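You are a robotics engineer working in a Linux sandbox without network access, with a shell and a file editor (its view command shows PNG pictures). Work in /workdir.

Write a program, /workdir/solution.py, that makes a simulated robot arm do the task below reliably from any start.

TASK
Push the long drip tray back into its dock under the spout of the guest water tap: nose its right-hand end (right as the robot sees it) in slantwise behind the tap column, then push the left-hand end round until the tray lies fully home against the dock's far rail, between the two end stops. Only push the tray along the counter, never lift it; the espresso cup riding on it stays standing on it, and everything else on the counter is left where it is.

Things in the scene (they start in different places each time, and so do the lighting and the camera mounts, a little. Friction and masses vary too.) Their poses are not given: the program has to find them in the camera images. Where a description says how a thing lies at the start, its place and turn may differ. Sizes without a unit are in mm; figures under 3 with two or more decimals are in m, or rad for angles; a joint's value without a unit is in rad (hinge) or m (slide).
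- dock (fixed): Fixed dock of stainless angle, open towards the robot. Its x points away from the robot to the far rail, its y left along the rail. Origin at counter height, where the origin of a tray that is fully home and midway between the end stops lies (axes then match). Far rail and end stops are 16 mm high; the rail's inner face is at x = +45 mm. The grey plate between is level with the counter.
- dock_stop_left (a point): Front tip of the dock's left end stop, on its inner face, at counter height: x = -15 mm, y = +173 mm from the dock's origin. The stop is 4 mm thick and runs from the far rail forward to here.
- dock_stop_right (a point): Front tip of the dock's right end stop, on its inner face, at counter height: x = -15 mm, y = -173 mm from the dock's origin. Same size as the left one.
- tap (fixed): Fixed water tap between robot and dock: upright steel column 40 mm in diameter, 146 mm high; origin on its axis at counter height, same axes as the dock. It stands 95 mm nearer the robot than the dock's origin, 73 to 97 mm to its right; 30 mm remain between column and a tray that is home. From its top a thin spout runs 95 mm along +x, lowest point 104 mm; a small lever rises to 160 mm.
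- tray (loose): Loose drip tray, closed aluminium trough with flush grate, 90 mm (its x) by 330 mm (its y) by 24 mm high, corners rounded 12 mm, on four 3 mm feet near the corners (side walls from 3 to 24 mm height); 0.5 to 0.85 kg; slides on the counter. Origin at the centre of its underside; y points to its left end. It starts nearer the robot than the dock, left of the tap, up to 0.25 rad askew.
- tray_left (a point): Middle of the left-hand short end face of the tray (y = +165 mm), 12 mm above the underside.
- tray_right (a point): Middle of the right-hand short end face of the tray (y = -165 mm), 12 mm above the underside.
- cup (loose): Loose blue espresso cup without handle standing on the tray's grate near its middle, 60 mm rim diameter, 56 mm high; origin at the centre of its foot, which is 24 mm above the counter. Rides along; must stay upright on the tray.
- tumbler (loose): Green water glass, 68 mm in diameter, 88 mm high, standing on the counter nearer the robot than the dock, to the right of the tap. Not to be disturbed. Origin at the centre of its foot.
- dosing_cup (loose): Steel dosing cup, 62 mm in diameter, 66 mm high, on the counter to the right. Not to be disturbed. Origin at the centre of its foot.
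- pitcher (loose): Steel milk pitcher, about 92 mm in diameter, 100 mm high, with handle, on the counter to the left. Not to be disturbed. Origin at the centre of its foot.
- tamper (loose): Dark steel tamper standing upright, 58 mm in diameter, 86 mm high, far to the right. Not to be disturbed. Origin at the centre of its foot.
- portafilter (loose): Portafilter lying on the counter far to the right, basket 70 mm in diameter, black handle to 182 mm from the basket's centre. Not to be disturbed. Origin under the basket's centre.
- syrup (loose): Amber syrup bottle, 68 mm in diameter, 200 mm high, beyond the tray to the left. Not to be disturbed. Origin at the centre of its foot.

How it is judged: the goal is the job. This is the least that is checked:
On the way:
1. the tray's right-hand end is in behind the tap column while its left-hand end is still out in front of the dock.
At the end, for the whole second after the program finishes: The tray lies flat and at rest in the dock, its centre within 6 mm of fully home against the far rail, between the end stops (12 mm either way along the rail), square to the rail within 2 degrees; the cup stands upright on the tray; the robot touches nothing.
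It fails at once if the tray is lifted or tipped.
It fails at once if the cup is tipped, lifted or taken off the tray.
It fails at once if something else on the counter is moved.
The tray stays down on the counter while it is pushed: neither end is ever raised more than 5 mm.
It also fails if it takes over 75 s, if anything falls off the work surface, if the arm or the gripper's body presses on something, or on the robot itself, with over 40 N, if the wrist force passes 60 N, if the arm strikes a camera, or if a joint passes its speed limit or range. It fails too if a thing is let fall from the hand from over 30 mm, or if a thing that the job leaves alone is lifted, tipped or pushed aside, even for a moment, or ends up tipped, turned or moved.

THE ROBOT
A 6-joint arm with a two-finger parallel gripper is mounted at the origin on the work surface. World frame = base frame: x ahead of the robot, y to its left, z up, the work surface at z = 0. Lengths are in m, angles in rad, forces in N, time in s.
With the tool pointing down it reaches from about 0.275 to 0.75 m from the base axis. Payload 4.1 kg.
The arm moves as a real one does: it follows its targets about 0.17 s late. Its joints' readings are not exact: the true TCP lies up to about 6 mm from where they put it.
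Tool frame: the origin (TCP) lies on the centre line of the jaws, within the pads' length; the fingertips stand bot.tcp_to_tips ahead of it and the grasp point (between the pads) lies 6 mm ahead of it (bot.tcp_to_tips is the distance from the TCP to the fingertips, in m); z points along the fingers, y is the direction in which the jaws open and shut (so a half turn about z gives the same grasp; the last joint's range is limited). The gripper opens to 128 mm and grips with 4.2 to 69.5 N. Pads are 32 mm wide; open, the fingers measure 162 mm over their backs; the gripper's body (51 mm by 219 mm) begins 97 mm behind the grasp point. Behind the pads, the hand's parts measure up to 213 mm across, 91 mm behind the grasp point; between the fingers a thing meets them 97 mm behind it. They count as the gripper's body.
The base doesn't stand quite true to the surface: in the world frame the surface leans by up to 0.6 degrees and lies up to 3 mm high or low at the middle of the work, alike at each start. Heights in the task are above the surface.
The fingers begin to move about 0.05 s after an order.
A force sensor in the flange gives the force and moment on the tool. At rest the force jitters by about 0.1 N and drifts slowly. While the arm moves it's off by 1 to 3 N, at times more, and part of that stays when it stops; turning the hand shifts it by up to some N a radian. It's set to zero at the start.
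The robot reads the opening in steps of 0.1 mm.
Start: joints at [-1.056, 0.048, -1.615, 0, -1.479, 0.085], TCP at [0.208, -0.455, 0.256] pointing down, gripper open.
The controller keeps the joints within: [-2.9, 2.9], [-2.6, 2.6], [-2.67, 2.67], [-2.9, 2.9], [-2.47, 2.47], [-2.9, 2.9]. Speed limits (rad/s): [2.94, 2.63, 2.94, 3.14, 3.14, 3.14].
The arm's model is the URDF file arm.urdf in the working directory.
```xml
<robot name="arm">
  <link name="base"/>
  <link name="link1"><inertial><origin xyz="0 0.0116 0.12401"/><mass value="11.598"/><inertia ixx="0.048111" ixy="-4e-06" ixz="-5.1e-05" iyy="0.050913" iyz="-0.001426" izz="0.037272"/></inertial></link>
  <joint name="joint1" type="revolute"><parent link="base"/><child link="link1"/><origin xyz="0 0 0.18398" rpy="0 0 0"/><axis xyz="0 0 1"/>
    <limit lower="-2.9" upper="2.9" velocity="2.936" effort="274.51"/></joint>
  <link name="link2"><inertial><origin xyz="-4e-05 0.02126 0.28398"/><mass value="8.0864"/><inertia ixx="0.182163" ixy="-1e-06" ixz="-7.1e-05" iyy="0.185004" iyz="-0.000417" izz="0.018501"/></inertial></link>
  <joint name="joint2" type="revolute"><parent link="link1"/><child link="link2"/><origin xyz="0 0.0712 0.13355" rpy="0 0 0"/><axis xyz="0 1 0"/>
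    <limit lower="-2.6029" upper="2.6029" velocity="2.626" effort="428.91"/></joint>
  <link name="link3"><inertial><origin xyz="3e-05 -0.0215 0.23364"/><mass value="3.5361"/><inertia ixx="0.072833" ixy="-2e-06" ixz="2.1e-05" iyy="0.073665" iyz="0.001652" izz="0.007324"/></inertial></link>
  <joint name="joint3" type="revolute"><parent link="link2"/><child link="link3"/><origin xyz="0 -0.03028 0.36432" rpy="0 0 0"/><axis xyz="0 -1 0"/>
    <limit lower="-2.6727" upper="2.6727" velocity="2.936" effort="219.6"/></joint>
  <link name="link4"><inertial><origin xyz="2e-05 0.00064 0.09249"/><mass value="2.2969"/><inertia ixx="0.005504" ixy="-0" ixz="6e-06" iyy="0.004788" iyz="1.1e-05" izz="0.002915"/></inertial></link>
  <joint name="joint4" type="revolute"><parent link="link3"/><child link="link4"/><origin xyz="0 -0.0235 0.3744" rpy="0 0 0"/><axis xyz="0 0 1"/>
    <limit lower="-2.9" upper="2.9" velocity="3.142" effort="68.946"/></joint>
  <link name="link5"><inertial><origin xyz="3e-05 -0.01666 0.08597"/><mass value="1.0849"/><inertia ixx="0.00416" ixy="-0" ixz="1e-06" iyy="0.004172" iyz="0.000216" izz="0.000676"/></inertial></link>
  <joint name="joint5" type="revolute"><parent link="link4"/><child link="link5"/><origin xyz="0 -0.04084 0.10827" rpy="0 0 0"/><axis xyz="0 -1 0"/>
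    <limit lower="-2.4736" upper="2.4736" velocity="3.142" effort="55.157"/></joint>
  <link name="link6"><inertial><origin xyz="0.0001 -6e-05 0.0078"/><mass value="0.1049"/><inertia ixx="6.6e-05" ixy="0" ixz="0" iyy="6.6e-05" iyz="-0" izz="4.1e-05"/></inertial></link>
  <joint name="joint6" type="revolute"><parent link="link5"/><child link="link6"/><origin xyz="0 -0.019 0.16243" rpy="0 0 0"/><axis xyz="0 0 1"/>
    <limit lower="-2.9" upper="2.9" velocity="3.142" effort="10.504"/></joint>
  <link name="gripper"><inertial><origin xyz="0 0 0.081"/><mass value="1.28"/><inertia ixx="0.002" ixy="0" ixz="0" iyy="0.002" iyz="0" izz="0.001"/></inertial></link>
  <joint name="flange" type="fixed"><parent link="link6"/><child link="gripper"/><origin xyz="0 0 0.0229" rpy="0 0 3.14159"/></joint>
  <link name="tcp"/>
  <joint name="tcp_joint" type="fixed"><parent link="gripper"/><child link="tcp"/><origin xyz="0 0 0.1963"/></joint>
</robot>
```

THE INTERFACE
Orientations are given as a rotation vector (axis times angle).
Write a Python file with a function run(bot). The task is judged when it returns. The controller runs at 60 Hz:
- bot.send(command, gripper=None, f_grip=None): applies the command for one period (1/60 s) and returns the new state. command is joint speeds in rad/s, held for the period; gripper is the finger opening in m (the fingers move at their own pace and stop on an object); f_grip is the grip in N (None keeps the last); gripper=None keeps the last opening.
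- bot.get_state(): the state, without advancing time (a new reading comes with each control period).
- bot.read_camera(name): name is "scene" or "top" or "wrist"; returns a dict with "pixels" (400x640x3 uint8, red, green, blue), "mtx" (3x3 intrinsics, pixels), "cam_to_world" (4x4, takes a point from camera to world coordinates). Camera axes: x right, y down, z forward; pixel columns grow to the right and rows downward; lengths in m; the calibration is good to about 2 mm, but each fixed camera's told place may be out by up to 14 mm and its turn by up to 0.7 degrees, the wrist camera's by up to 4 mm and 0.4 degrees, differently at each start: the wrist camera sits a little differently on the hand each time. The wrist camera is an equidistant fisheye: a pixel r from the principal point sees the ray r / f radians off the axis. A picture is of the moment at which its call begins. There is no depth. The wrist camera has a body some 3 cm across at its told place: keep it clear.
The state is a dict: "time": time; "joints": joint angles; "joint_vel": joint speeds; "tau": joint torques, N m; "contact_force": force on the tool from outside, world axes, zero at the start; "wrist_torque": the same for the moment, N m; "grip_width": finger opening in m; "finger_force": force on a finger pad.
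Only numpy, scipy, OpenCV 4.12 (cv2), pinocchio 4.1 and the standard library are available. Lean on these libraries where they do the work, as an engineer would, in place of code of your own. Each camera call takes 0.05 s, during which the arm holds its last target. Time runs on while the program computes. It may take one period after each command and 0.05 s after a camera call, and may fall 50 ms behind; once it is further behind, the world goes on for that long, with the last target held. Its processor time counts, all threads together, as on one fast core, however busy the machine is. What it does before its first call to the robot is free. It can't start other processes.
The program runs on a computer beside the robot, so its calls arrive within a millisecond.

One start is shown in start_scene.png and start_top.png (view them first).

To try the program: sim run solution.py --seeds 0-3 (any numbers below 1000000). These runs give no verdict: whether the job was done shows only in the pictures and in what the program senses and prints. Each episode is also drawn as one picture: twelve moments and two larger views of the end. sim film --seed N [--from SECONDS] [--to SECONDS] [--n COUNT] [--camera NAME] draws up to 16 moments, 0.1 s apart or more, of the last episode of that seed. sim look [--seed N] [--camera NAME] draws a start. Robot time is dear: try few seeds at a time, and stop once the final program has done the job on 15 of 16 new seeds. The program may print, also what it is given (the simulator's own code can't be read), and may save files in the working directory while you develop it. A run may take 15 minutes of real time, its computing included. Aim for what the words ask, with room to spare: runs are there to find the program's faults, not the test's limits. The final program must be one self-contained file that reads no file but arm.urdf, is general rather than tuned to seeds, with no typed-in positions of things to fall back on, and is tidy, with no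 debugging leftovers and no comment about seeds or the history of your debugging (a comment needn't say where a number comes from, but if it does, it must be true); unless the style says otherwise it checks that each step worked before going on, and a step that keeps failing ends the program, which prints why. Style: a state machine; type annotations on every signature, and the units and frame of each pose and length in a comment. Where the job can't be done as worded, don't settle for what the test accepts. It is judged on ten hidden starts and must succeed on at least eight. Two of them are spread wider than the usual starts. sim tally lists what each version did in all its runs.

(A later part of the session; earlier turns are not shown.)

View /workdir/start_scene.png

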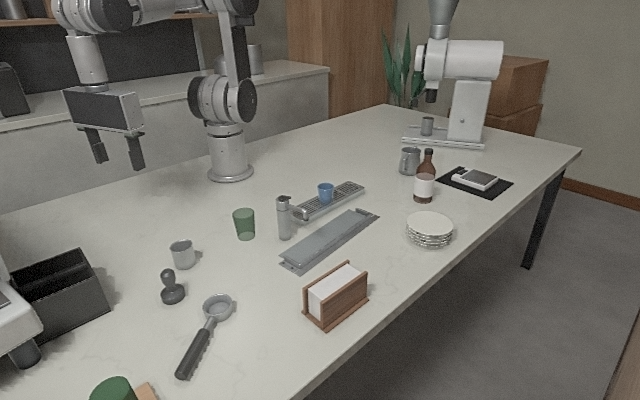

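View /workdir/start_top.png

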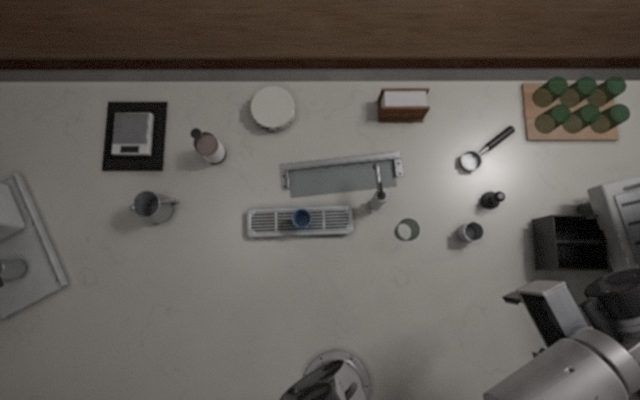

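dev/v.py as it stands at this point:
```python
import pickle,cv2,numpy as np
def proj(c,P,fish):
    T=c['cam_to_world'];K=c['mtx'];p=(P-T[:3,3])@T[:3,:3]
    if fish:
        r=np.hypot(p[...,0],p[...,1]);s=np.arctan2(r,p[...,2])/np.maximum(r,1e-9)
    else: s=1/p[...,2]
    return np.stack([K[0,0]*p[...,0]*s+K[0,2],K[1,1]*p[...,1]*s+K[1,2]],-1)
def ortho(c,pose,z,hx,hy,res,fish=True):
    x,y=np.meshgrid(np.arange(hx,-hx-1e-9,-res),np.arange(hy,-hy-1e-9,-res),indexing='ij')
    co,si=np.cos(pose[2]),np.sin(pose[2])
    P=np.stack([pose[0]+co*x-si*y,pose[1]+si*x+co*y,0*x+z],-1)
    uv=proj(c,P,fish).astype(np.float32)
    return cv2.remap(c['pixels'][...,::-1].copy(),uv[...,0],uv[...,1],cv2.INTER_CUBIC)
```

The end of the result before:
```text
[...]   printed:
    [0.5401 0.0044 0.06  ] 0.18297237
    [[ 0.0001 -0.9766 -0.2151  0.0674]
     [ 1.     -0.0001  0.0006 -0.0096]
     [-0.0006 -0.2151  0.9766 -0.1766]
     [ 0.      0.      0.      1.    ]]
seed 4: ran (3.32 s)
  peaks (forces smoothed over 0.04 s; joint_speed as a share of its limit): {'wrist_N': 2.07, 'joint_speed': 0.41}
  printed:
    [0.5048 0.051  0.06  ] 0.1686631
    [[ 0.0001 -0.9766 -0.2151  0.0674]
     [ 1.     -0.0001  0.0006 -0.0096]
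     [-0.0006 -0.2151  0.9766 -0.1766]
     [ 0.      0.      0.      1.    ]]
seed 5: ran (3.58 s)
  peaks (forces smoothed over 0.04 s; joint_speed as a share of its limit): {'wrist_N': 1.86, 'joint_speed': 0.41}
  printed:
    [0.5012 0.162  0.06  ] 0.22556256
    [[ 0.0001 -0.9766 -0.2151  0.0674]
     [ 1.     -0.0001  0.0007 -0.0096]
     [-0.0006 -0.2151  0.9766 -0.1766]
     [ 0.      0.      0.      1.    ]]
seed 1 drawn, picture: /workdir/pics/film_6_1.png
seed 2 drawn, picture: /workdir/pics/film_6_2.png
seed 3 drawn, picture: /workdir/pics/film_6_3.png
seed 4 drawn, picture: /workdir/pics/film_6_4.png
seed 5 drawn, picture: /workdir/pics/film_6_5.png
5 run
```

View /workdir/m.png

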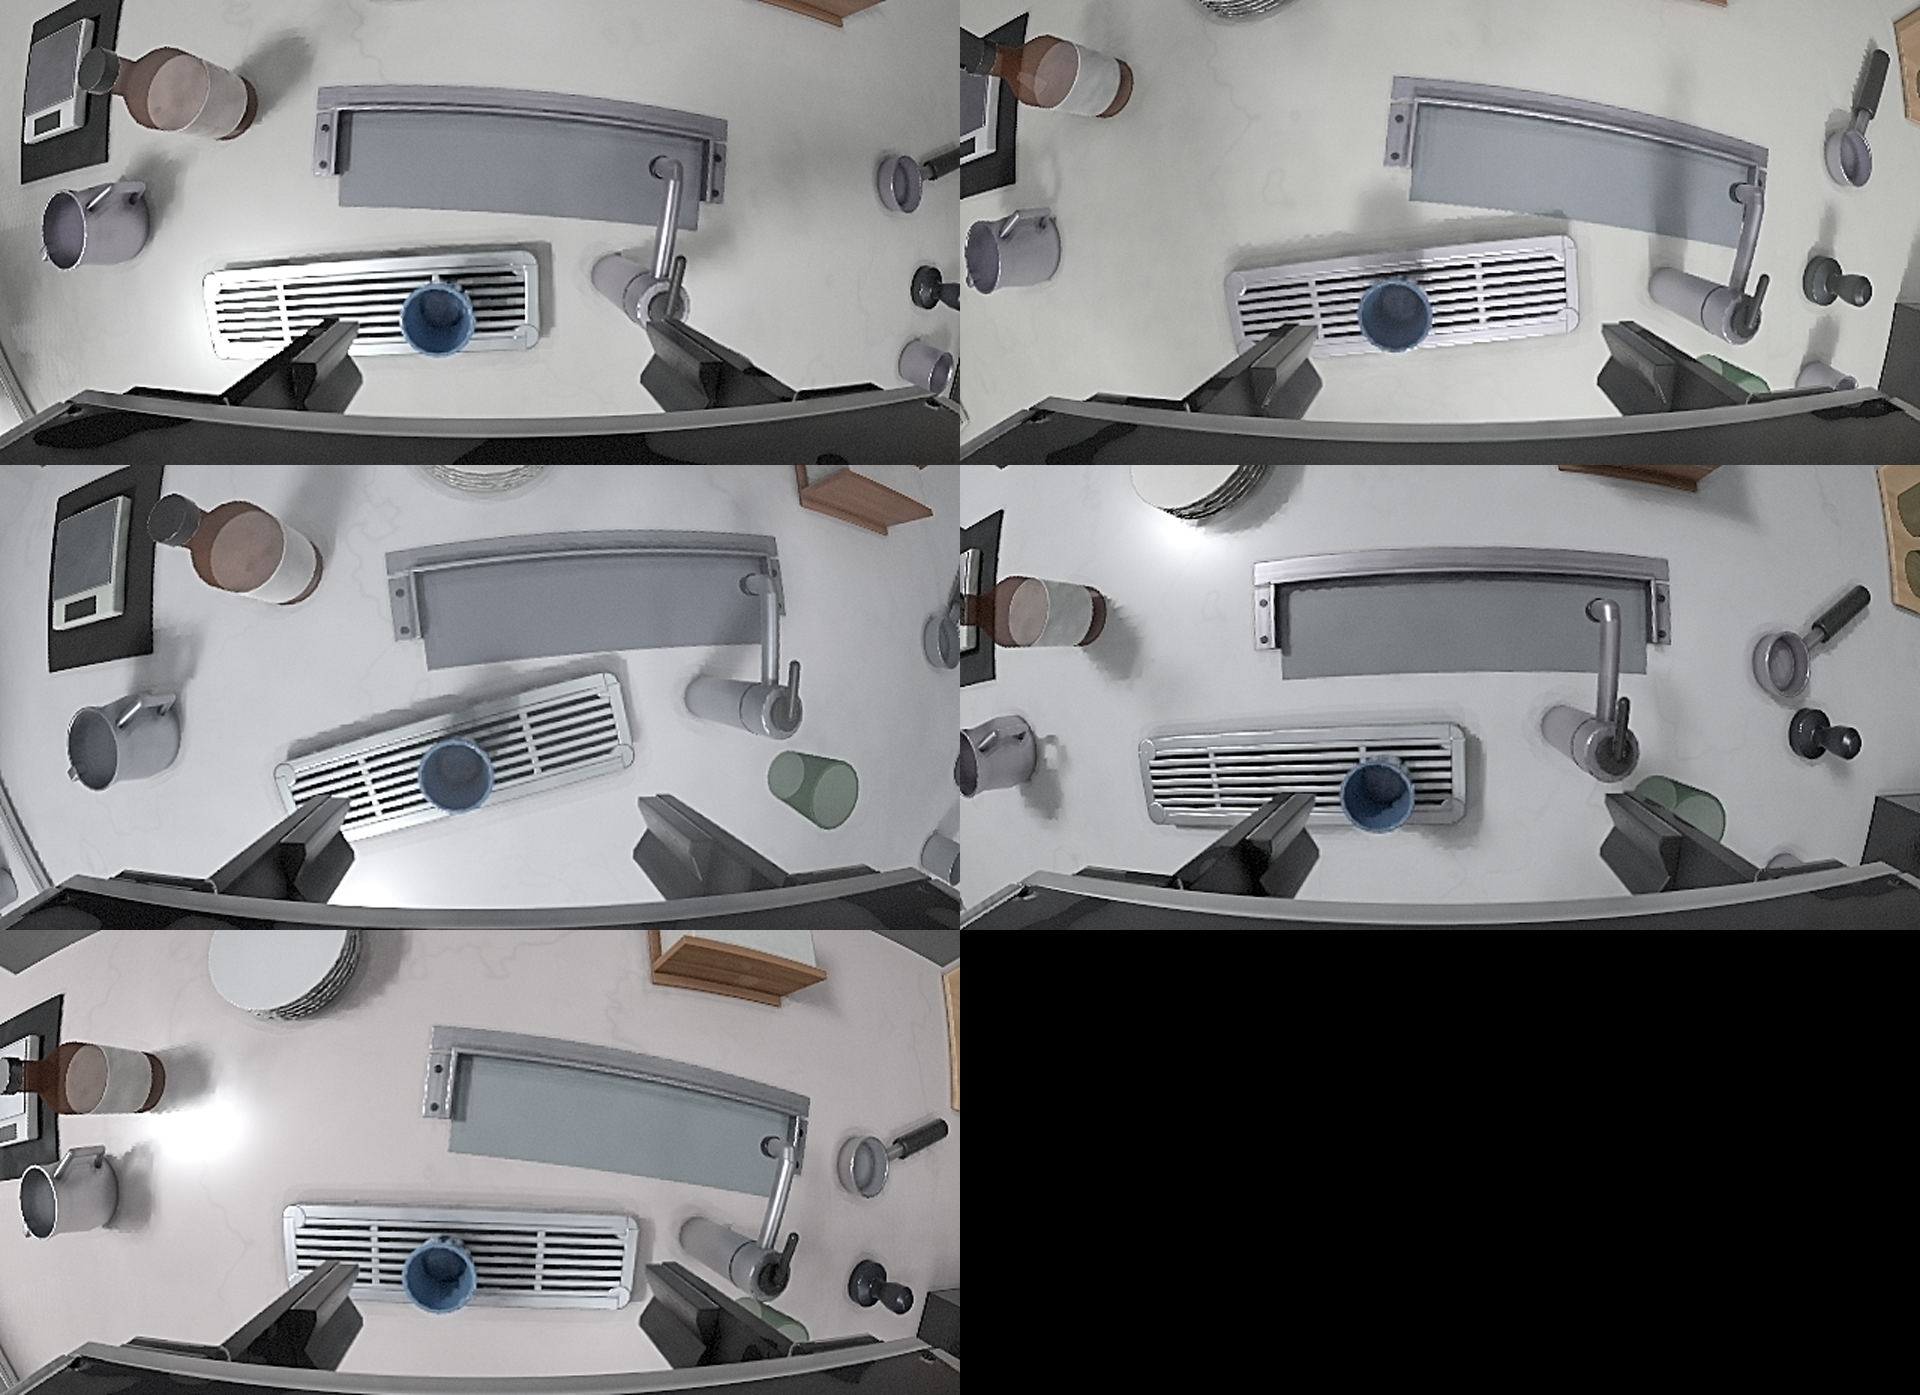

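```bash
cd /workdir; cat > solution.py <<'E'
"""Push the drip tray into its dock behind the tap column.

The top camera finds the cup. The wrist camera then finds tray and dock by their edges, and
measures both again after every short stroke of three pushes:
  SLANT    open fingers on the near side turn the tray onto a line that passes behind the column;
  NOSE_IN  shut fingers on the left end slide it along that line, up to the right end stop;
  SWING    shut fingers on the near side push the left end round, against the far rail.
The tray's measured pose picks each push, so one that fell short is made again.

Units: m, rad, N, s. Frames:
  world  the robot's base: x ahead, y left, z up
  dock   origin at the tray's home on the counter: x to the far rail, y left, z up
  tray   origin under the tray's centre: y to its left end, z up
  tool   origin at the TCP: z along the fingers, y along the jaws' travel, x to the camera's side
A Planar is (x, y, yaw). A hand pose is (x, y, z, yaw): the point midway between the fingertips,
with the fingers pointing down, and the heading of the tool's x axis.
"""
from __future__ import annotations

from dataclasses import dataclass
from enum import Enum, auto
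from typing import Any, Callable

import cv2
import numpy as np
import pinocchio as pin
from scipy.optimize import least_squares

Array = np.ndarray
Planar = np.ndarray  # x [m], y [m], yaw [rad]

# Tray and cup [m, tray frame].
TRAY_HALF_WIDTH = 0.045
TRAY_HALF_LENGTH = 0.165
TRAY_TOP = 0.024
NOSE = np.array([0.033, -0.153])  # centre of the rounding of the far right corner
LEFT_FEET = np.array([0.0, 0.150])  # about where the tray pivots when its right end is pushed
RIGHT_FEET = -LEFT_FEET
CUP_MIDDLE = 0.060  # height above the counter

# Hand [m, tool frame].
JAWS_OPEN = 0.128
PAD_HALF_WIDTH = 0.016
FINGER_THICKNESS = 0.017
BODY_EDGE = (0.022, -0.085)  # x and z of the edge of the gripper's body, as the camera sees it

# The way in [m and rad, dock frame]. This line leaves about 10 mm to the column on one side and to
# the left stop on the other, wherever in its range the column stands.
SLANT = np.radians(12.5)
NOSE_SHORT = 0.008  # how far left of home the nose stays at full slant, to clear the right stop
LEFT_END_LEAD = 0.012  # how far beyond the line the left end may be while the tray is lined up
COLUMN_CLEAR_Y = 0.125  # least y of the tray's centre at which its right end passes the column
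SWING_POINT = 0.065  # tray y at which the left end is pushed round

# Motion.
PERIOD = 1 / 60  # s
JOINT_SPEED = 1.6  # rad/s, at most
JOINT_RANGE = np.array([2.9, 2.6, 2.67, 2.9, 2.47, 2.9]) - 0.05  # rad, either way
HOVER_HEIGHT = 0.235  # m, fingertips above the counter, clear of everything on it
PUSH_HEIGHT = 0.012  # m, fingertips above the counter, beside the tray's wall
STAND_OFF = 0.016  # m between fingers and tray before and after a push
STROKE = 0.025  # m pushed between two looks
SIDEWAYS = 0.35  # most sideways travel per forward travel that the fingers' friction is asked for
TRAVEL_SPEED = 0.30  # m/s, mean
LOW_SPEED = 0.12  # m/s, mean, beside the tray
PUSH_SPEED = 0.04  # m/s, mean
SEAT_SPEED = 0.005  # m/s, mean
TURN_SPEED = 1.0  # rad/s, mean
FORCE_LIMIT = 18.0  # N, ends a move
SEAT_FORCE = 12.0  # N, ends the last press against the rail
MAX_STROKES = 14  # per push
MAX_TRIES = 3  # per kind of push
LAST_START = 62.0  # s, no push is begun later


class TaskError(Exception):
    """A step failed in a way the program cannot mend."""


# ---------------------------------------------------------------------------------------- geometry

def turn(yaw: float) -> Array:
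    """2x2 rotation by yaw [rad]."""
    return np.array([[np.cos(yaw), -np.sin(yaw)], [np.sin(yaw), np.cos(yaw)]])


def to_parent(pose: Planar, point: Array) -> Array:
    """A point (x, y) [m] given in the frame of pose, in the frame that pose is given in."""
    return pose[:2] + turn(pose[2]) @ point


def to_local(pose: Planar, point: Array) -> Array:
    """The inverse of to_parent."""
    return turn(-pose[2]) @ (point - pose[:2])


def as_matrix(pose: Planar) -> Array:
    """4x4 transform of a planar pose."""
    matrix = np.eye(4)
    matrix[:2, :2], matrix[:2, 3] = turn(pose[2]), pose[:2]
    return matrix


def as_planar(matrix: Array) -> Planar:
    """Planar part of a 4x4 transform."""
    return np.array([matrix[0, 3], matrix[1, 3], np.arctan2(matrix[1, 0], matrix[0, 0])])


def apply(matrix: Array, points: Array) -> Array:
    """Points (..., 3) [m] taken through a 4x4 transform."""
    return points @ matrix[:3, :3].T + matrix[:3, 3]


def at_height(eye: Array, points: Array, z: float) -> Array:
    """Where the rays from eye through points cross the plane z [m, all in one frame]."""
    rays = points - eye
    return eye + rays * ((z - eye[2]) / rays[..., 2:])


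# ------------------------------------------------------------------------------------------ vision

@dataclass
class Edges:
    """Samples of the edges that show on a thing, in its own frame."""
    points: Array  # (n, 3) [m]
    normals: Array  # (n, 3), level unit vectors from the dark side to the bright side
    weights: Array  # (n,), votes in the coarse search

    @staticmethod
    def from_rows(rows: list[tuple[float, ...]]) -> Edges:
        """From rows of x, y, z [m], normal x, normal y, weight."""
        table = np.array(rows)
        return Edges(table[:, :3], np.c_[table[:, 3:5], np.zeros(len(table))], table[:, 5])

    def only(self, keep: Array) -> Edges:
        return Edges(self.points[keep], self.normals[keep], self.weights[keep])


def grate_edges() -> Edges:
    """The grate's six dark slots, parted by two cross bars [m, tray frame]."""
    rows = []
    for x in np.linspace(-0.025, 0.025, 6):
        for side in (-1, 1):
            for y in np.r_[np.linspace(0.008, 0.064, 5), np.linspace(0.086, 0.136, 5)]:
                rows += [(x + s * 0.002, side * y, TRAY_TOP, s, 0, 1) for s in (-1, 1)]
            ends = [(0.072, 1), (0.078, -1)] + ([(0.153, 1)] if abs(x) < 0.02 else [])
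            rows += [(x, side * y, TRAY_TOP, 0, side * s, 4) for y, s in ends]
    return Edges.from_rows(rows)


def dock_edges() -> Edges:
    """The grey plate's open edges, the flanges' outline and their screw heads [m, dock frame]."""
    rows = [(-0.045, y, 0, -1, 0, 1) for y in np.linspace(-0.168, 0.168, 43)]
    rows += [(0.069, y, 0.002, 1, 0, 1) for y in np.linspace(-0.192, 0.192, 33)]
    for side in (-1, 1):
        rows += [(x, side * 0.173, 0, 0, side, 2) for x in np.linspace(-0.041, -0.021, 6)]
        rows += [(x, side * 0.200, 0.002, 0, side, 1) for x in np.linspace(-0.010, 0.062, 10)]
        for x in (-0.005, 0.031):
            for angle in np.arange(8) * np.pi / 4:
                c, s = np.cos(angle), np.sin(angle)
                rows.append((x + 0.004 * c, side * 0.190 + 0.004 * s, 0.003, c, s, 1))
    return Edges.from_rows(rows)


GRATE = grate_edges()
DOCK = dock_edges()


def blueness(pixels: Array, blur: float) -> Array:
    """How much bluer than red each pixel is (-1 to 1), after a blur [pixels]."""
    smooth = cv2.GaussianBlur(pixels.astype(np.float32), (0, 0), blur)
    red, blue = smooth[..., 0], smooth[..., 2]
    return (blue - red) / (blue + red + 20)


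def find_cup(shot: dict[str, Any]) -> Array | None:
    """The blue cup's (x, y) [m, world] in a pinhole picture, sought within the arm's reach."""
    blue = blueness(shot["pixels"], 3.0)
    rows, columns = np.indices(blue.shape)
    rays = np.dstack([columns, rows, np.ones(blue.shape)]) @ np.linalg.inv(shot["mtx"]).T
    camera = shot["cam_to_world"]
    places = at_height(camera[:3, 3], apply(camera, rays), CUP_MIDDLE)[..., :2]
    reach = np.linalg.norm(places, axis=-1)
    blue[(reach < 0.275) | (reach > 0.75) | (places[..., 0] < 0)] = -1
    best = np.unravel_index(blue.argmax(), blue.shape)
    return places[best] if blue[best] > 0.08 else None


class WristView:
    """One fisheye picture, with the hand's pose (4x4, world) and opening [m] at that moment."""

    def __init__(self, shot: dict[str, Any], tool: Array, opening: float) -> None:
        self.camera = np.asarray(shot["cam_to_world"])
        self.intrinsics = np.asarray(shot["mtx"])
        self.tool, self.opening = tool, opening
        grey = cv2.cvtColor(shot["pixels"], cv2.COLOR_RGB2GRAY).astype(np.float32)
        self.shade = np.log(cv2.GaussianBlur(grey, (0, 0), 0.7) + 30)
        self.blue = cv2.dilate(blueness(shot["pixels"], 2.0), np.ones((7, 7)))

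    def project(self, frame: Array, points: Array) -> Array:
        """Pixels of points [m] given in frame (4x4, world)."""
        rays = apply(np.linalg.solve(self.camera, frame), points)
        radius = np.hypot(rays[..., :1], rays[..., 1:2]) + 1e-12
        angles = rays[..., :2] * np.arctan2(radius, rays[..., 2:]) / radius
        return angles * np.diag(self.intrinsics)[:2] + self.intrinsics[:2, 2]

    def sample(self, image: Array, frame: Array, points: Array) -> Array:
        """Values of image at a grid (rows, columns, 3) of points [m] given in frame."""
        pixels = self.project(frame, points).astype(np.float32)
        return cv2.remap(image, pixels, None, cv2.INTER_LINEAR, borderMode=cv2.BORDER_REPLICATE)

    def in_sight(self, frame: Array, edges: Edges) -> Edges:
        """The edges of a thing at frame that are in the picture and not behind hand or cup."""
        pixels = self.project(frame, edges.points)
        keep = np.all((pixels > 6) & (pixels < np.array(self.shade.shape[::-1]) - 7), axis=1)
        eye = np.linalg.solve(self.tool, self.camera)[:3, 3]
        points = apply(np.linalg.solve(self.tool, frame), edges.points)
        keep &= at_height(eye, points, BODY_EDGE[1])[:, 0] > BODY_EDGE[0]
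        for z in (0.017, -0.005, -0.025, -0.045):
            x, y, _ = at_height(eye, points, z).T
            off_finger = np.abs(np.abs(y) - (self.opening + FINGER_THICKNESS) / 2)
            keep &= (np.abs(x) > PAD_HALF_WIDTH + 0.005) | (off_finger > FINGER_THICKNESS)
        keep &= self.sample(self.blue, frame, edges.points[None])[0] < 0.14
        return edges.only(keep)

    def search(self, frame: Array, edges: Edges, span: tuple[float, float, float],
               cell: float = 0.001) -> Planar:
        """The pose, relative to frame and within span (x [m], y [m], yaw [rad]) of it, at which
        the edges match the picture best. The picture is resampled to cells of the given size [m].
        """
        yaws = np.linspace(-span[2], span[2], 2 * int(span[2] / (8 * cell)) + 1)
        spots = [np.rint(edges.points[:, :2] @ turn(yaw).T / cell).astype(int) for yaw in yaws]
        low, high = np.min(spots, axis=(0, 1)), np.max(spots, axis=(0, 1))
        slack = np.rint(np.array(span[:2]) / cell).astype(int)
        x, y = np.meshgrid(*(cell * np.arange(a, b + 1) for a, b in zip(low - slack, high + slack)),
                           indexing="ij")
        height = np.full(x.shape, np.median(edges.points[:, 2]))
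        flat = self.sample(self.shade, frame, np.dstack([x, y, height]))
        slope = np.dstack(np.gradient(flat))
        slope /= np.linalg.norm(slope, axis=2, keepdims=True) + 0.05
        shifts = np.indices(2 * slack + 1) - slack[:, None, None]
        pull = 0.02 * edges.weights.sum() * np.sum((shifts / slack[:, None, None]) ** 2, axis=0)
        best_score, best = -np.inf, np.zeros(3)
        for yaw, spot in zip(yaws, spots):
            template = np.zeros((*(high - low + 1), 2), np.float32)
            votes = edges.normals[:, :2] @ turn(yaw).T * edges.weights[:, None]
            np.add.at(template, tuple((spot - low).T), votes)
            scores = cv2.matchTemplate(slope, template, cv2.TM_CCORR) - pull
            peak = np.unravel_index(scores.argmax(), scores.shape)
            if scores[peak] > best_score:
                best_score, best = scores[peak], np.r_[(peak - slack) * cell, yaw]
        return best

    def snap(self, frame: Array, edges: Edges, reach: float) -> tuple[Edges, Array, Array]:
        """Seek each edge within reach [m] along its normal. Returns the edges found, their pixels
        and their normals in the picture."""
        step = 0.00025
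        offsets = np.arange(-reach, reach + step / 2, step)
        lines = edges.points[:, None] + offsets[:, None] * edges.normals[:, None]
        profiles = cv2.GaussianBlur(self.sample(self.shade, frame, lines), (7, 1), 1.5)
        rise = np.gradient(profiles, axis=1) / step
        peak = rise.argmax(axis=1)
        found = (peak > 1) & (peak < len(offsets) - 2) & (rise.max(axis=1) > 20)
        edges, rise, peak = edges.only(found), rise[found], peak[found]
        before, top, after = (rise[np.arange(len(peak)), peak + k] for k in (-1, 0, 1))
        offset = offsets[peak] + step * (after - before) / (2 * (2 * top - before - after) + 1e-9)
        points = edges.points + offset[:, None] * edges.normals
        pixels = self.project(frame, points)
        along = self.project(frame, points + step * np.cross([0, 0, 1], edges.normals)) - pixels
        across = along[:, ::-1] * [1, -1] / np.linalg.norm(along, axis=1, keepdims=True)
        return edges, pixels, across


@dataclass
class Sighting:
    """Where dock and tray are, by one picture."""
    dock: Array  # 4x4, world
    tray: Planar  # dock frame
    dock_match: float  # share of the edges in sight that fit
    tray_match: float


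def dock_in_sight(view: WristView, dock: Array, tray: Planar) -> Edges:
    """The edges of the dock (4x4, world) that neither the hand nor the tray (dock frame) hides."""
    edges = view.in_sight(dock, DOCK)
    eye = np.linalg.solve(dock @ as_matrix(tray), view.camera)[:3, 3]
    points = apply(np.linalg.inv(as_matrix(tray)), edges.points)
    outline = np.array([TRAY_HALF_WIDTH, TRAY_HALF_LENGTH]) + 0.006
    clear = [np.any(np.abs(at_height(eye, points, z)[:, :2]) > outline, axis=1)
             for z in (0, TRAY_TOP)]
    return edges.only(clear[0] & clear[1])


def refine(view: WristView, dock: Array, tray: Planar) -> Sighting:
    """Fit dock (4x4, world) and tray (dock frame), both known to 2 mm, to the picture's edges.

    The dock's pose is free in all six ways, about the camera, and so takes up the errors of the
    camera's told pose and the counter's lean.
    """
    spread = np.array([0.003] * 3 + [0.005] * 3 + [0.01, 0.01, 0.05])  # m and rad, expected
    dock_in_camera = np.linalg.solve(view.camera, dock)

    def poses(change: Array) -> tuple[Array, Planar]:
        change = change * spread
        return view.camera @ pin.exp6(change[:6]).homogeneous @ dock_in_camera, tray + change[6:]

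    def frames(change: Array) -> tuple[Array, Array]:
        new_dock, new_tray = poses(change)
        return new_dock, new_dock @ as_matrix(new_tray)

    def misses(change: Array) -> list[Array]:
        return [np.sum((view.project(frame, edges.points) - pixels) * across, axis=1)
                for frame, (edges, pixels, across) in zip(frames(change), snapped)]

    def residuals(change: Array) -> Array:
        miss = np.concatenate(misses(change))
        return np.r_[0.5 * miss / (1 + (miss / 0.7) ** 2) ** 0.4, 0.5 * change]

    models = [dock_in_sight(view, dock, tray), view.in_sight(dock @ as_matrix(tray), GRATE)]
    if len(models[1].points) < 30:
        return Sighting(dock, tray, 0.0, 0.0)
    change = np.zeros(9)
    for reach in (0.004, 0.0025):
        snapped = [view.snap(frame, model, reach) if len(model.points)
                   else (model, np.zeros((0, 2)), np.zeros((0, 2)))
                   for frame, model in zip(frames(change), models)]
        change = least_squares(residuals, change, ftol=1e-3, max_nfev=10).x
    matches = [np.sum(np.abs(miss) < 1.0) / max(len(model.points), 1)
               for miss, model in zip(misses(change), models)]
    return Sighting(*poses(change), *matches)


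def discover(view: WristView, cup: Array) -> Sighting:
    """Find the tray under the cup (x, y) [m, world], and the dock beyond it to the right."""
    tray = as_matrix(np.r_[cup, 0.0])
    tray = tray @ as_matrix(view.search(tray, GRATE, (0.05, 0.14, 0.6)))
    dock = as_matrix(np.r_[tray[:2, 3] + [0.15, -0.15], 0.0])
    dock = dock @ as_matrix(view.search(dock, DOCK, (0.12, 0.18, 0.45), cell=0.002))
    return track(view, dock, as_planar(np.linalg.solve(dock, tray)))


def track(view: WristView, dock: Array, tray: Planar) -> Sighting:
    """Find dock (4x4, world) and tray (dock frame) again near where they are expected."""
    tray_frame = dock @ as_matrix(tray)
    edges = view.in_sight(tray_frame, GRATE)
    if len(edges.points):
        tray_frame = tray_frame @ as_matrix(view.search(tray_frame, edges, (0.018, 0.018, 0.07)))
    edges = dock_in_sight(view, dock, as_planar(np.linalg.solve(dock, tray_frame)))
    if len(edges.points):
        dock = dock @ as_matrix(view.search(dock, edges, (0.008, 0.008, 0.0)))
    return refine(view, dock, as_planar(np.linalg.solve(dock, tray_frame)))


# --------------------------------------------------------------------------------------------- arm

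class Arm:
    """Straight, force-guarded moves of the hand, with the fingers pointing down."""

    def __init__(self, bot: Any) -> None:
        self.bot = bot
        self.model = pin.buildModelFromUrdf("arm.urdf")
        self.data = self.model.createData()
        self.tcp = self.model.getFrameId("tcp")
        self.state = bot.get_state()
        self.joints = np.array(self.state["joints"])  # rad, as commanded
        self.opening = JAWS_OPEN  # m, as commanded
        self.rest_force = np.zeros(3)  # N, world

    def tool(self, joints: Array) -> Array:
        """The tool frame (4x4, world) at these joint angles."""
        pin.framesForwardKinematics(self.model, self.data, np.asarray(joints))
        return self.data.oMf[self.tcp].homogeneous

    def hand(self, joints: Array) -> Array:
        """The hand pose (world) at these joint angles."""
        tool = self.tool(joints)
        return np.r_[apply(tool, np.array([0, 0, self.bot.tcp_to_tips])), as_planar(tool)[2]]

    def commanded(self) -> Array:
        """The hand pose (world) that the arm is told to hold."""
        return self.hand(self.joints)

    def measured(self) -> Array:
        """The hand pose (world) by the joints' readings."""
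        return self.hand(self.state["joints"])

    def solve(self, hand: Array) -> Array:
        """Joint angles, near the commanded ones, for a hand pose (world)."""
        rotation = pin.rpy.rpyToMatrix(np.pi, 0.0, hand[3])
        position = hand[:3] + [0, 0, self.bot.tcp_to_tips]
        joints = self.joints.copy()
        for _ in range(3):
            tool = self.tool(joints)
            error = np.r_[position - tool[:3, 3], pin.log3(rotation @ tool[:3, :3].T)]
            jacobian = pin.computeFrameJacobian(self.model, self.data, joints, self.tcp,
                                                pin.LOCAL_WORLD_ALIGNED)
            joints += np.linalg.solve(jacobian, error)
        if np.abs(error).max() > 0.001 or np.any(np.abs(joints) > JOINT_RANGE):
            raise TaskError(f"the hand pose {hand.round(3)} is out of reach")
        return joints

    def step(self, joints: Array) -> None:
        """Head for these joint angles for one period."""
        speeds = (joints - self.joints) / PERIOD
        speeds /= max(1.0, np.abs(speeds).max() / JOINT_SPEED)
        self.state = self.bot.send(speeds, gripper=self.opening, f_grip=30.0)
        self.joints = self.joints + speeds * PERIOD

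    def wait(self, seconds: float) -> None:
        for _ in range(round(seconds / PERIOD)):
            self.step(self.joints)

    def set_opening(self, opening: float) -> None:
        """Open or shut the fingers to opening [m], and wait for them."""
        self.opening = opening
        for _ in range(round(3.0 / PERIOD)):
            if abs(self.state["grip_width"] - opening) < 0.002:
                return
            self.step(self.joints)
        raise TaskError("the fingers do not reach their opening")

    def tare(self) -> None:
        """Take the present force reading as no contact."""
        readings = []
        for _ in range(6):
            self.step(self.joints)
            readings.append(self.state["contact_force"])
        self.rest_force = np.mean(readings, axis=0)

    def force(self) -> float:
        """Size of the force on the hand [N]."""
        return float(np.linalg.norm(self.state["contact_force"] - self.rest_force))

    def move(self, goal: Array, speed: float, limit: float = FORCE_LIMIT,
             settle: float = 0.25) -> bool:
        """Go to a hand pose (world) at a mean speed [m/s] and settle [s]. If the force passes
        limit [N], stop where the hand is and return False."""
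        start = self.commanded()
        way = goal - start
        duration = max(np.linalg.norm(way[:3]) / speed, abs(way[3]) / TURN_SPEED, 0.35)
        for time in np.arange(PERIOD, duration + settle + PERIOD, PERIOD):
            share = (1 - np.cos(np.pi * min(time / duration, 1.0))) / 2
            self.step(self.solve(start + share * way))
            if self.force() > limit:
                here = np.array(self.state["joints"])
                for _ in range(round(0.3 / PERIOD)):
                    self.step(here)
                return False
        return True

    def view(self) -> WristView:
        """A picture from the wrist camera."""
        self.state = self.bot.get_state()
        return WristView(self.bot.read_camera("wrist"), self.tool(self.state["joints"]),
                         self.state["grip_width"])


# ------------------------------------------------------------------- the tray's way (dock frame)

def nosed_in(yaw: float) -> Planar:
    """The tray with its nose at the far rail, slanted by yaw [rad]; home for no slant."""
    nose = NOSE + [0.0, NOSE_SHORT * yaw / SLANT]
    return np.r_[nose - turn(yaw) @ NOSE, yaw]


LINE = nosed_in(SLANT)  # its y axis is the line along which the tray goes in


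def beyond_line(tray: Planar, point: Array) -> float:
    """How far [m] a point (tray frame) lies beyond the line, towards the rail."""
    return float(to_local(LINE, to_parent(tray, point))[0])


def nose_error(tray: Planar) -> Array:
    """Where the nose is, less where it belongs at the tray's present slant [m]."""
    return to_parent(tray, NOSE) - to_parent(nosed_in(np.clip(tray[2], 0, SLANT)), NOSE)


def is_lined_up(tray: Planar) -> bool:
    return (abs(beyond_line(tray, RIGHT_FEET)) < 0.006
            and -0.012 < beyond_line(tray, LEFT_FEET) < LEFT_END_LEAD + 0.006)


def is_behind_column(tray: Planar) -> bool:
    nose = to_parent(tray, NOSE)
    return nose[0] > 0.0 and nose[1] < -0.085


def is_nosed_in(tray: Planar) -> bool:
    return is_behind_column(tray) and nose_error(tray)[1] < (0.004 if tray[2] > 0.1 else 0.012)


def is_home(tray: Planar) -> bool:
    return abs(tray[0]) < 0.0025 and abs(tray[1]) < 0.010 and abs(tray[2]) < np.radians(0.8)


def lined_up_from(tray: Planar) -> Planar:
    """Where pushing on the near side is to bring the tray. A left end that already lies a little
    beyond the line stays there; it is drawn back on the way in."""
    heading = (tray[2] + SLANT) / 2
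    y = max(tray[1] - beyond_line(tray, np.zeros(2)) * np.sin(heading), COLUMN_CLEAR_Y)
    lead = np.clip(beyond_line(tray, LEFT_FEET), 0.0, LEFT_END_LEAD)
    centre = to_parent(LINE, np.array([lead / 2, (y - LINE[1]) / np.cos(SLANT)]))
    return np.r_[centre, SLANT - lead / (2 * LEFT_FEET[1])]


def next_along_line(tray: Planar) -> Planar:
    """The pose on the line one stroke further in."""
    left_to_go = to_local(LINE, tray[:2])[1]
    return np.r_[to_parent(LINE, np.array([0.0, max(left_to_go - STROKE, 0.0)])), SLANT]


def next_in_swing(tray: Planar) -> Planar:
    """The pose a small turn nearer home."""
    return nosed_in(max(tray[2] - np.radians(3.0), 0.0))


@dataclass(frozen=True)
class Contact:
    """How the hand meets the tray."""
    place: Array  # m, tray frame: the hand's (x, y) as it touches
    yaw: float  # rad, tray frame: the hand's heading
    direction: Array  # tray frame: unit vector of the push
    opening: float  # m
    finger: Array  # m, tray frame: from the hand's (x, y) to the finger that is steered


# Only BOTH_ON_SIDE and ONE_ON_END lay the gripper's long body along the tray: they are far from the
# tap. ONE_ON_SIDE comes near it, and so lays the body across the tray.
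BOTH_ON_SIDE = Contact(np.array([-TRAY_HALF_WIDTH - PAD_HALF_WIDTH, 0.0]), 0.0,
                       np.array([1.0, 0.0]), JAWS_OPEN,
                       np.array([0.0, -(JAWS_OPEN + FINGER_THICKNESS) / 2]))
ONE_ON_END = Contact(np.array([0.0, TRAY_HALF_LENGTH + FINGER_THICKNESS]), 0.0,
                     np.array([0.0, -1.0]), 0.0, np.zeros(2))
ONE_ON_SIDE = Contact(np.array([-TRAY_HALF_WIDTH - FINGER_THICKNESS, SWING_POINT]), np.pi / 2,
                      np.array([1.0, 0.0]), 0.0, np.zeros(2))


# ----------------------------------------------------------------------------------- state machine

class State(Enum):
    SURVEY = auto()
    CHOOSE = auto()
    SLANT = auto()
    NOSE_IN = auto()
    SWING = auto()
    VERIFY = auto()
    DONE = auto()


class Job:
    """The task; each state's method does its step and returns the next state."""

    def __init__(self, bot: Any) -> None:
        self.arm = Arm(bot)
        self.surveyed = np.eye(4)  # the dock as seen from above (4x4, world)
        self.dock = np.eye(4)  # the dock by the latest picture (4x4, world)
        self.tray = np.zeros(3)  # Planar, dock frame
        self.tries = dict.fromkeys(State, 0)

    def run(self) -> None:
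        steps: dict[State, Callable[[], State]] = {
            State.SURVEY: self.survey, State.CHOOSE: self.choose, State.SLANT: self.slant,
            State.NOSE_IN: self.nose_in, State.SWING: self.swing, State.VERIFY: self.verify}
        state = State.SURVEY
        while state is not State.DONE:
            self.tries[state] += 1
            if state is not State.CHOOSE and self.tries[state] > MAX_TRIES:
                raise TaskError(f"{state.name} did not work in {MAX_TRIES} tries; {self.report()}")
            state = steps[state]()

    def report(self) -> str:
        return (f"at {self.arm.state['time']:.1f} s the tray is at x {self.tray[0] * 1e3:.1f} mm, "
                f"y {self.tray[1] * 1e3:.1f} mm, {np.degrees(self.tray[2]):.2f} deg from home")

    # States

    def survey(self) -> State:
        """Find the cup from above, hover near it, and find tray and dock."""
        cup = find_cup(self.arm.bot.read_camera("top"))
        if cup is None:
            print("the cup is not to be seen")
            return State.SURVEY
        beside = np.array([-0.01, -0.07]) + (self.tries[State.SURVEY] - 1) * np.array([-0.02, 0.04])
        self.travel(np.r_[cup + beside, HOVER_HEIGHT, 0.0], TRAVEL_SPEED, settle=0.5)
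        seen = discover(self.arm.view(), cup)
        if min(seen.dock_match, seen.tray_match) < 0.5:
            print("tray and dock are not both to be seen")
            return State.SURVEY
        self.surveyed, self.dock, self.tray = seen.dock, seen.dock, seen.tray
        return State.CHOOSE

    def choose(self) -> State:
        """Pick the next step by where the tray is seen to be."""
        print(self.report())
        if is_home(self.tray):
            return State.VERIFY
        if self.arm.state["time"] > LAST_START:
            raise TaskError("no time is left for another push")
        if is_nosed_in(self.tray):
            return State.SWING
        if is_lined_up(self.tray) or is_behind_column(self.tray):
            return State.NOSE_IN
        if self.tray[1] < COLUMN_CLEAR_Y - 0.04 or beyond_line(self.tray, RIGHT_FEET) > 0.015:
            raise TaskError("no push leads on from where the tray lies")
        return State.SLANT

    def slant(self) -> State:
        """Push the tray onto the line with both fingers."""
        goal = lined_up_from(self.tray)
        self.engage(BOTH_ON_SIDE)
        self.push(BOTH_ON_SIDE, lambda tray: goal)
        self.release(BOTH_ON_SIDE)
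        return State.CHOOSE

    def nose_in(self) -> State:
        """Push the tray along the line, its right end in behind the column."""
        self.engage(ONE_ON_END)
        self.push(ONE_ON_END, next_along_line)
        self.release(ONE_ON_END)
        return State.CHOOSE

    def swing(self) -> State:
        """Push the left end round, and press until the rail is felt."""
        self.engage(ONE_ON_SIDE)
        if self.push(ONE_ON_SIDE, next_in_swing, short=0.002):
            self.arm.move(self.arm.commanded() + self.world_step(np.array([0.006, 0.0]), 0.0),
                          SEAT_SPEED, SEAT_FORCE)
        self.release(ONE_ON_SIDE)
        return State.CHOOSE

    def verify(self) -> State:
        """Rise clear and look at the whole tray in the dock."""
        self.rise()
        self.travel(self.to_world(np.array([-0.09, 0.03, HOVER_HEIGHT, 0.0])), TRAVEL_SPEED,
                    settle=0.5)
        self.look()
        return State.DONE if is_home(self.tray) else State.CHOOSE

    # Seeing

    def look(self) -> None:
        """Update dock and tray from the wrist camera."""
        for _ in range(MAX_TRIES):
            seen = track(self.arm.view(), self.surveyed, self.tray)
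            if seen.tray_match > 0.5:
                self.dock, self.tray = seen.dock, seen.tray
                return
            self.arm.wait(0.2)
        raise TaskError("the tray is lost from sight")

    def to_world(self, hand: Array) -> Array:
        """A hand pose given in the dock frame, in the world frame."""
        return np.r_[apply(self.dock, hand[:3]), as_planar(self.dock)[2] + hand[3]]

    def world_step(self, shift: Array, yaw: float) -> Array:
        """A shift (x, y) [m, dock frame] along the counter and a turn [rad], as a change of hand
        pose (world)."""
        return np.r_[self.surveyed[:3, :2] @ shift, yaw]

    def hand(self) -> Array:
        """The measured hand pose, dock frame."""
        hand = self.arm.measured()
        return np.r_[apply(np.linalg.inv(self.dock), hand[:3]), hand[3] - as_planar(self.dock)[2]]

    # Moving

    def travel(self, goal: Array, speed: float, settle: float = 0.0) -> None:
        """Go to a hand pose (world) by a way that should be free."""
        self.arm.tare()
        if not self.arm.move(goal, speed, settle=settle):
            raise TaskError("the hand met something on its way")

    def beside(self, point: Array, yaw: float, height: float = PUSH_HEIGHT) -> Array:
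        """The hand pose (world) for a point [m], heading [rad] and height [m] in the tray frame."""
        return self.to_world(np.r_[to_parent(self.tray, point), height, self.tray[2] + yaw])

    def rise(self) -> None:
        """Go straight up, clear of everything."""
        goal = self.arm.commanded()
        goal[2] = HOVER_HEIGHT
        self.travel(goal, TRAVEL_SPEED)

    def engage(self, contact: Contact) -> None:
        """Bring the fingers down, or round the tray's near left corner, until they just touch."""
        ready = contact.place - STAND_OFF * contact.direction
        if self.hand()[2] > HOVER_HEIGHT / 2:
            self.arm.opening = contact.opening
            self.travel(self.beside(ready, contact.yaw, HOVER_HEIGHT), TRAVEL_SPEED)
            self.arm.set_opening(contact.opening)
            self.travel(self.beside(ready, contact.yaw, 0.05), TRAVEL_SPEED, settle=0.3)
            self.look()
        else:
            self.arm.set_opening(0.0)
            here = to_local(self.tray, self.hand()[:2])
            if (here[1] > TRAY_HALF_LENGTH) != (ready[1] > TRAY_HALF_LENGTH):
                corner = np.array([-TRAY_HALF_WIDTH, TRAY_HALF_LENGTH]) + [-0.04, 0.035]
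                self.travel(self.beside(corner, 0.0), LOW_SPEED)
        self.travel(self.beside(ready, contact.yaw), LOW_SPEED, settle=0.3)
        self.arm.set_opening(contact.opening)
        self.look()
        self.arm.tare()
        lag = self.arm.commanded() - self.arm.measured()
        self.arm.move(self.beside(contact.place, contact.yaw) + lag, PUSH_SPEED)
        self.look()

    def push(self, contact: Contact, aim: Callable[[Planar], Planar], short: float = 0.0) -> bool:
        """Push in strokes towards the pose that aim gives for the tray's pose (both dock frame),
        up to short [m] before it. False if the tray is blocked or does not get there."""
        for _ in range(MAX_STROKES):
            hand, goal = self.hand(), aim(self.tray)
            finger = hand[:2] + turn(hand[3] - contact.yaw) @ contact.finger
            way = to_parent(goal, to_local(self.tray, finger)) - finger
            direction = turn(self.tray[2]) @ contact.direction
            ahead = way @ direction - short
            if ahead < 0.001:
                return True
            across = turn(np.pi / 2) @ direction
            aside = np.clip(way @ across, -SIDEWAYS * ahead, SIDEWAYS * ahead)
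            share = 1 / np.ceil(ahead / (1.1 * STROKE))
            yaw = self.tray[2] + share * (goal[2] - self.tray[2])
            finger += share * (ahead * direction + aside * across)
            step = self.world_step(finger - turn(yaw) @ contact.finger - hand[:2],
                                   yaw + contact.yaw - hand[3])
            free = self.arm.move(self.arm.commanded() + step, PUSH_SPEED)
            if free:
                self.tray = self.tray + share * (goal - self.tray)
            self.look()
            if not free:
                print("the tray is blocked")
                return False
        return False

    def release(self, contact: Contact) -> None:
        """Back the fingers off the tray, and see where it was left."""
        back = -STAND_OFF * turn(self.tray[2]) @ contact.direction
        self.arm.move(self.arm.commanded() + self.world_step(back, 0.0), PUSH_SPEED, np.inf)
        self.look()


def run(bot: Any) -> None:
    cv2.setNumThreads(1)
    job = Job(bot)
    try:
        job.run()
        print(f"done: {job.report()}")
    except TaskError as error:
        print(f"stopped: {error}")
E
cat > dev/off.py <<'E'
import sys,glob,time;sys.path[:0]=['.','dev']
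from solution import *
from v import ortho
import pickle,probe0
np.set_printoptions(precision=4,suppress=True,linewidth=200)
ims=[]
for f in sorted(glob.glob('dev/s_*')):
    o=pickle.load(open(f,'rb'));t=time.process_time();cup=find_cup(o['top']);v=WristView(o[0],probe0.fk(o[0]['q']),.128)
    cv2.setNumThreads(1)
    s=discover(v,cup);t1=time.process_time();s2=track(v,s.dock,s.tray);t2=time.process_time()
    print(cup,s.tray,s2.tray,as_planar(s.dock),s.dock[2],'%.2f %.2f'%(s.dock_match,s.tray_match),'t %.2f %.2f'%(t1-t,t2-t1),'lead',beyond_line(s.tray,LEFT_FEET))
    e,px,ac=v.snap(s.dock,dock_in_sight(v,s.dock,s.tray),.004)
    m=np.sum((px-v.project(s.dock,e.points))*ac,1)*np.sign(np.sum((v.project(s.dock,e.points+.001*e.normals)-v.project(s.dock,e.points))*ac,1))
    P=e.points;print('   front %.2f back %.2f plateL %.2f plateR %.2f flL %.2f flR %.2f'%tuple(np.median(m[k]) for k in (P[:,0]==-.045,P[:,0]==.069,P[:,1]==.173,P[:,1]==-.173,P[:,1]==.2,P[:,1]==-.2)))
    c=dict(o[0]);c['cam_to_world']=np.linalg.solve(s.dock,c['cam_to_world']);a=ortho(c,(0,0,0),0.001,.09,.225,.0003)
    for p in DOCK.points: cv2.circle(a,(round((.225-p[1])/.0003),round((.09-p[0])/.0003)),1,(0,0,255),-1)
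    ims.append(a[:480])
cv2.imwrite('m.png',np.vstack(ims[:4]))
E
python3 dev/off.py
```

View /workdir/m.png

```text
[0.5012 0.162 ] [-0.1378  0.147   0.1123] [-0.1377  0.1471  0.112 ] [ 0.6269  0.0788 -0.0618] [ 0.0022 -0.0022  1.      0.001 ] 0.76 0.98 t 1.50 0.07 lead -0.05472519243619514
   front 0.20 back 1.45 plateL 0.13 plateR 0.59 flL 0.07 flR 0.02
[0.5048 0.051 ] [-0.1359  0.1744  0.2126] [-0.1358  0.1744  0.212 ] [ 0.6246 -0.139  -0.1094] [ 0.0016 -0.002   1.      0.001 ] 0.72 0.93 t 1.54 0.07 lead -0.06194041334250522
   front 0.21 back 1.07 plateL 0.24 plateR -0.33 flL -0.17 flR -0.04
[0.5352 0.2453] [-0.1307  0.1642  0.1529] [-0.1305  0.1643  0.1518] [0.6896 0.0847 0.116 ] [ 0.0026 -0.0025  1.      0.0039] 0.81 0.90 t 1.64 0.09 lead -0.050121035058650794
   front 0.14 back 1.19 plateL 0.51 plateR 0.82 flL -0.07 flR -0.13
[0.5401 0.0044] [-0.1345  0.1708  0.0014] [-0.1347  0.1696  0.0039] [ 0.6722 -0.0617  0.0239] [ 0.0022 -0.0015  1.      0.0037] 0.72 0.98 t 1.89 0.10 lead -0.02989005334866826
   front 0.14 back 1.49 plateL 0.84 plateR 0.55 flL 1.33 flR 0.12
[0.5828 0.053 ] [-0.1374  0.1561  0.0735] [-0.1374  0.156   0.0734] [ 0.682  -0.1378 -0.111 ] [ 0.0022 -0.0026  1.      0.0024] 0.78 0.98 t 1.83 0.07 lead -0.046589069102874255
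   front 0.24 back 1.59 plateL 1.07 plateR -0.44 flL -0.22 flR 0.06
```

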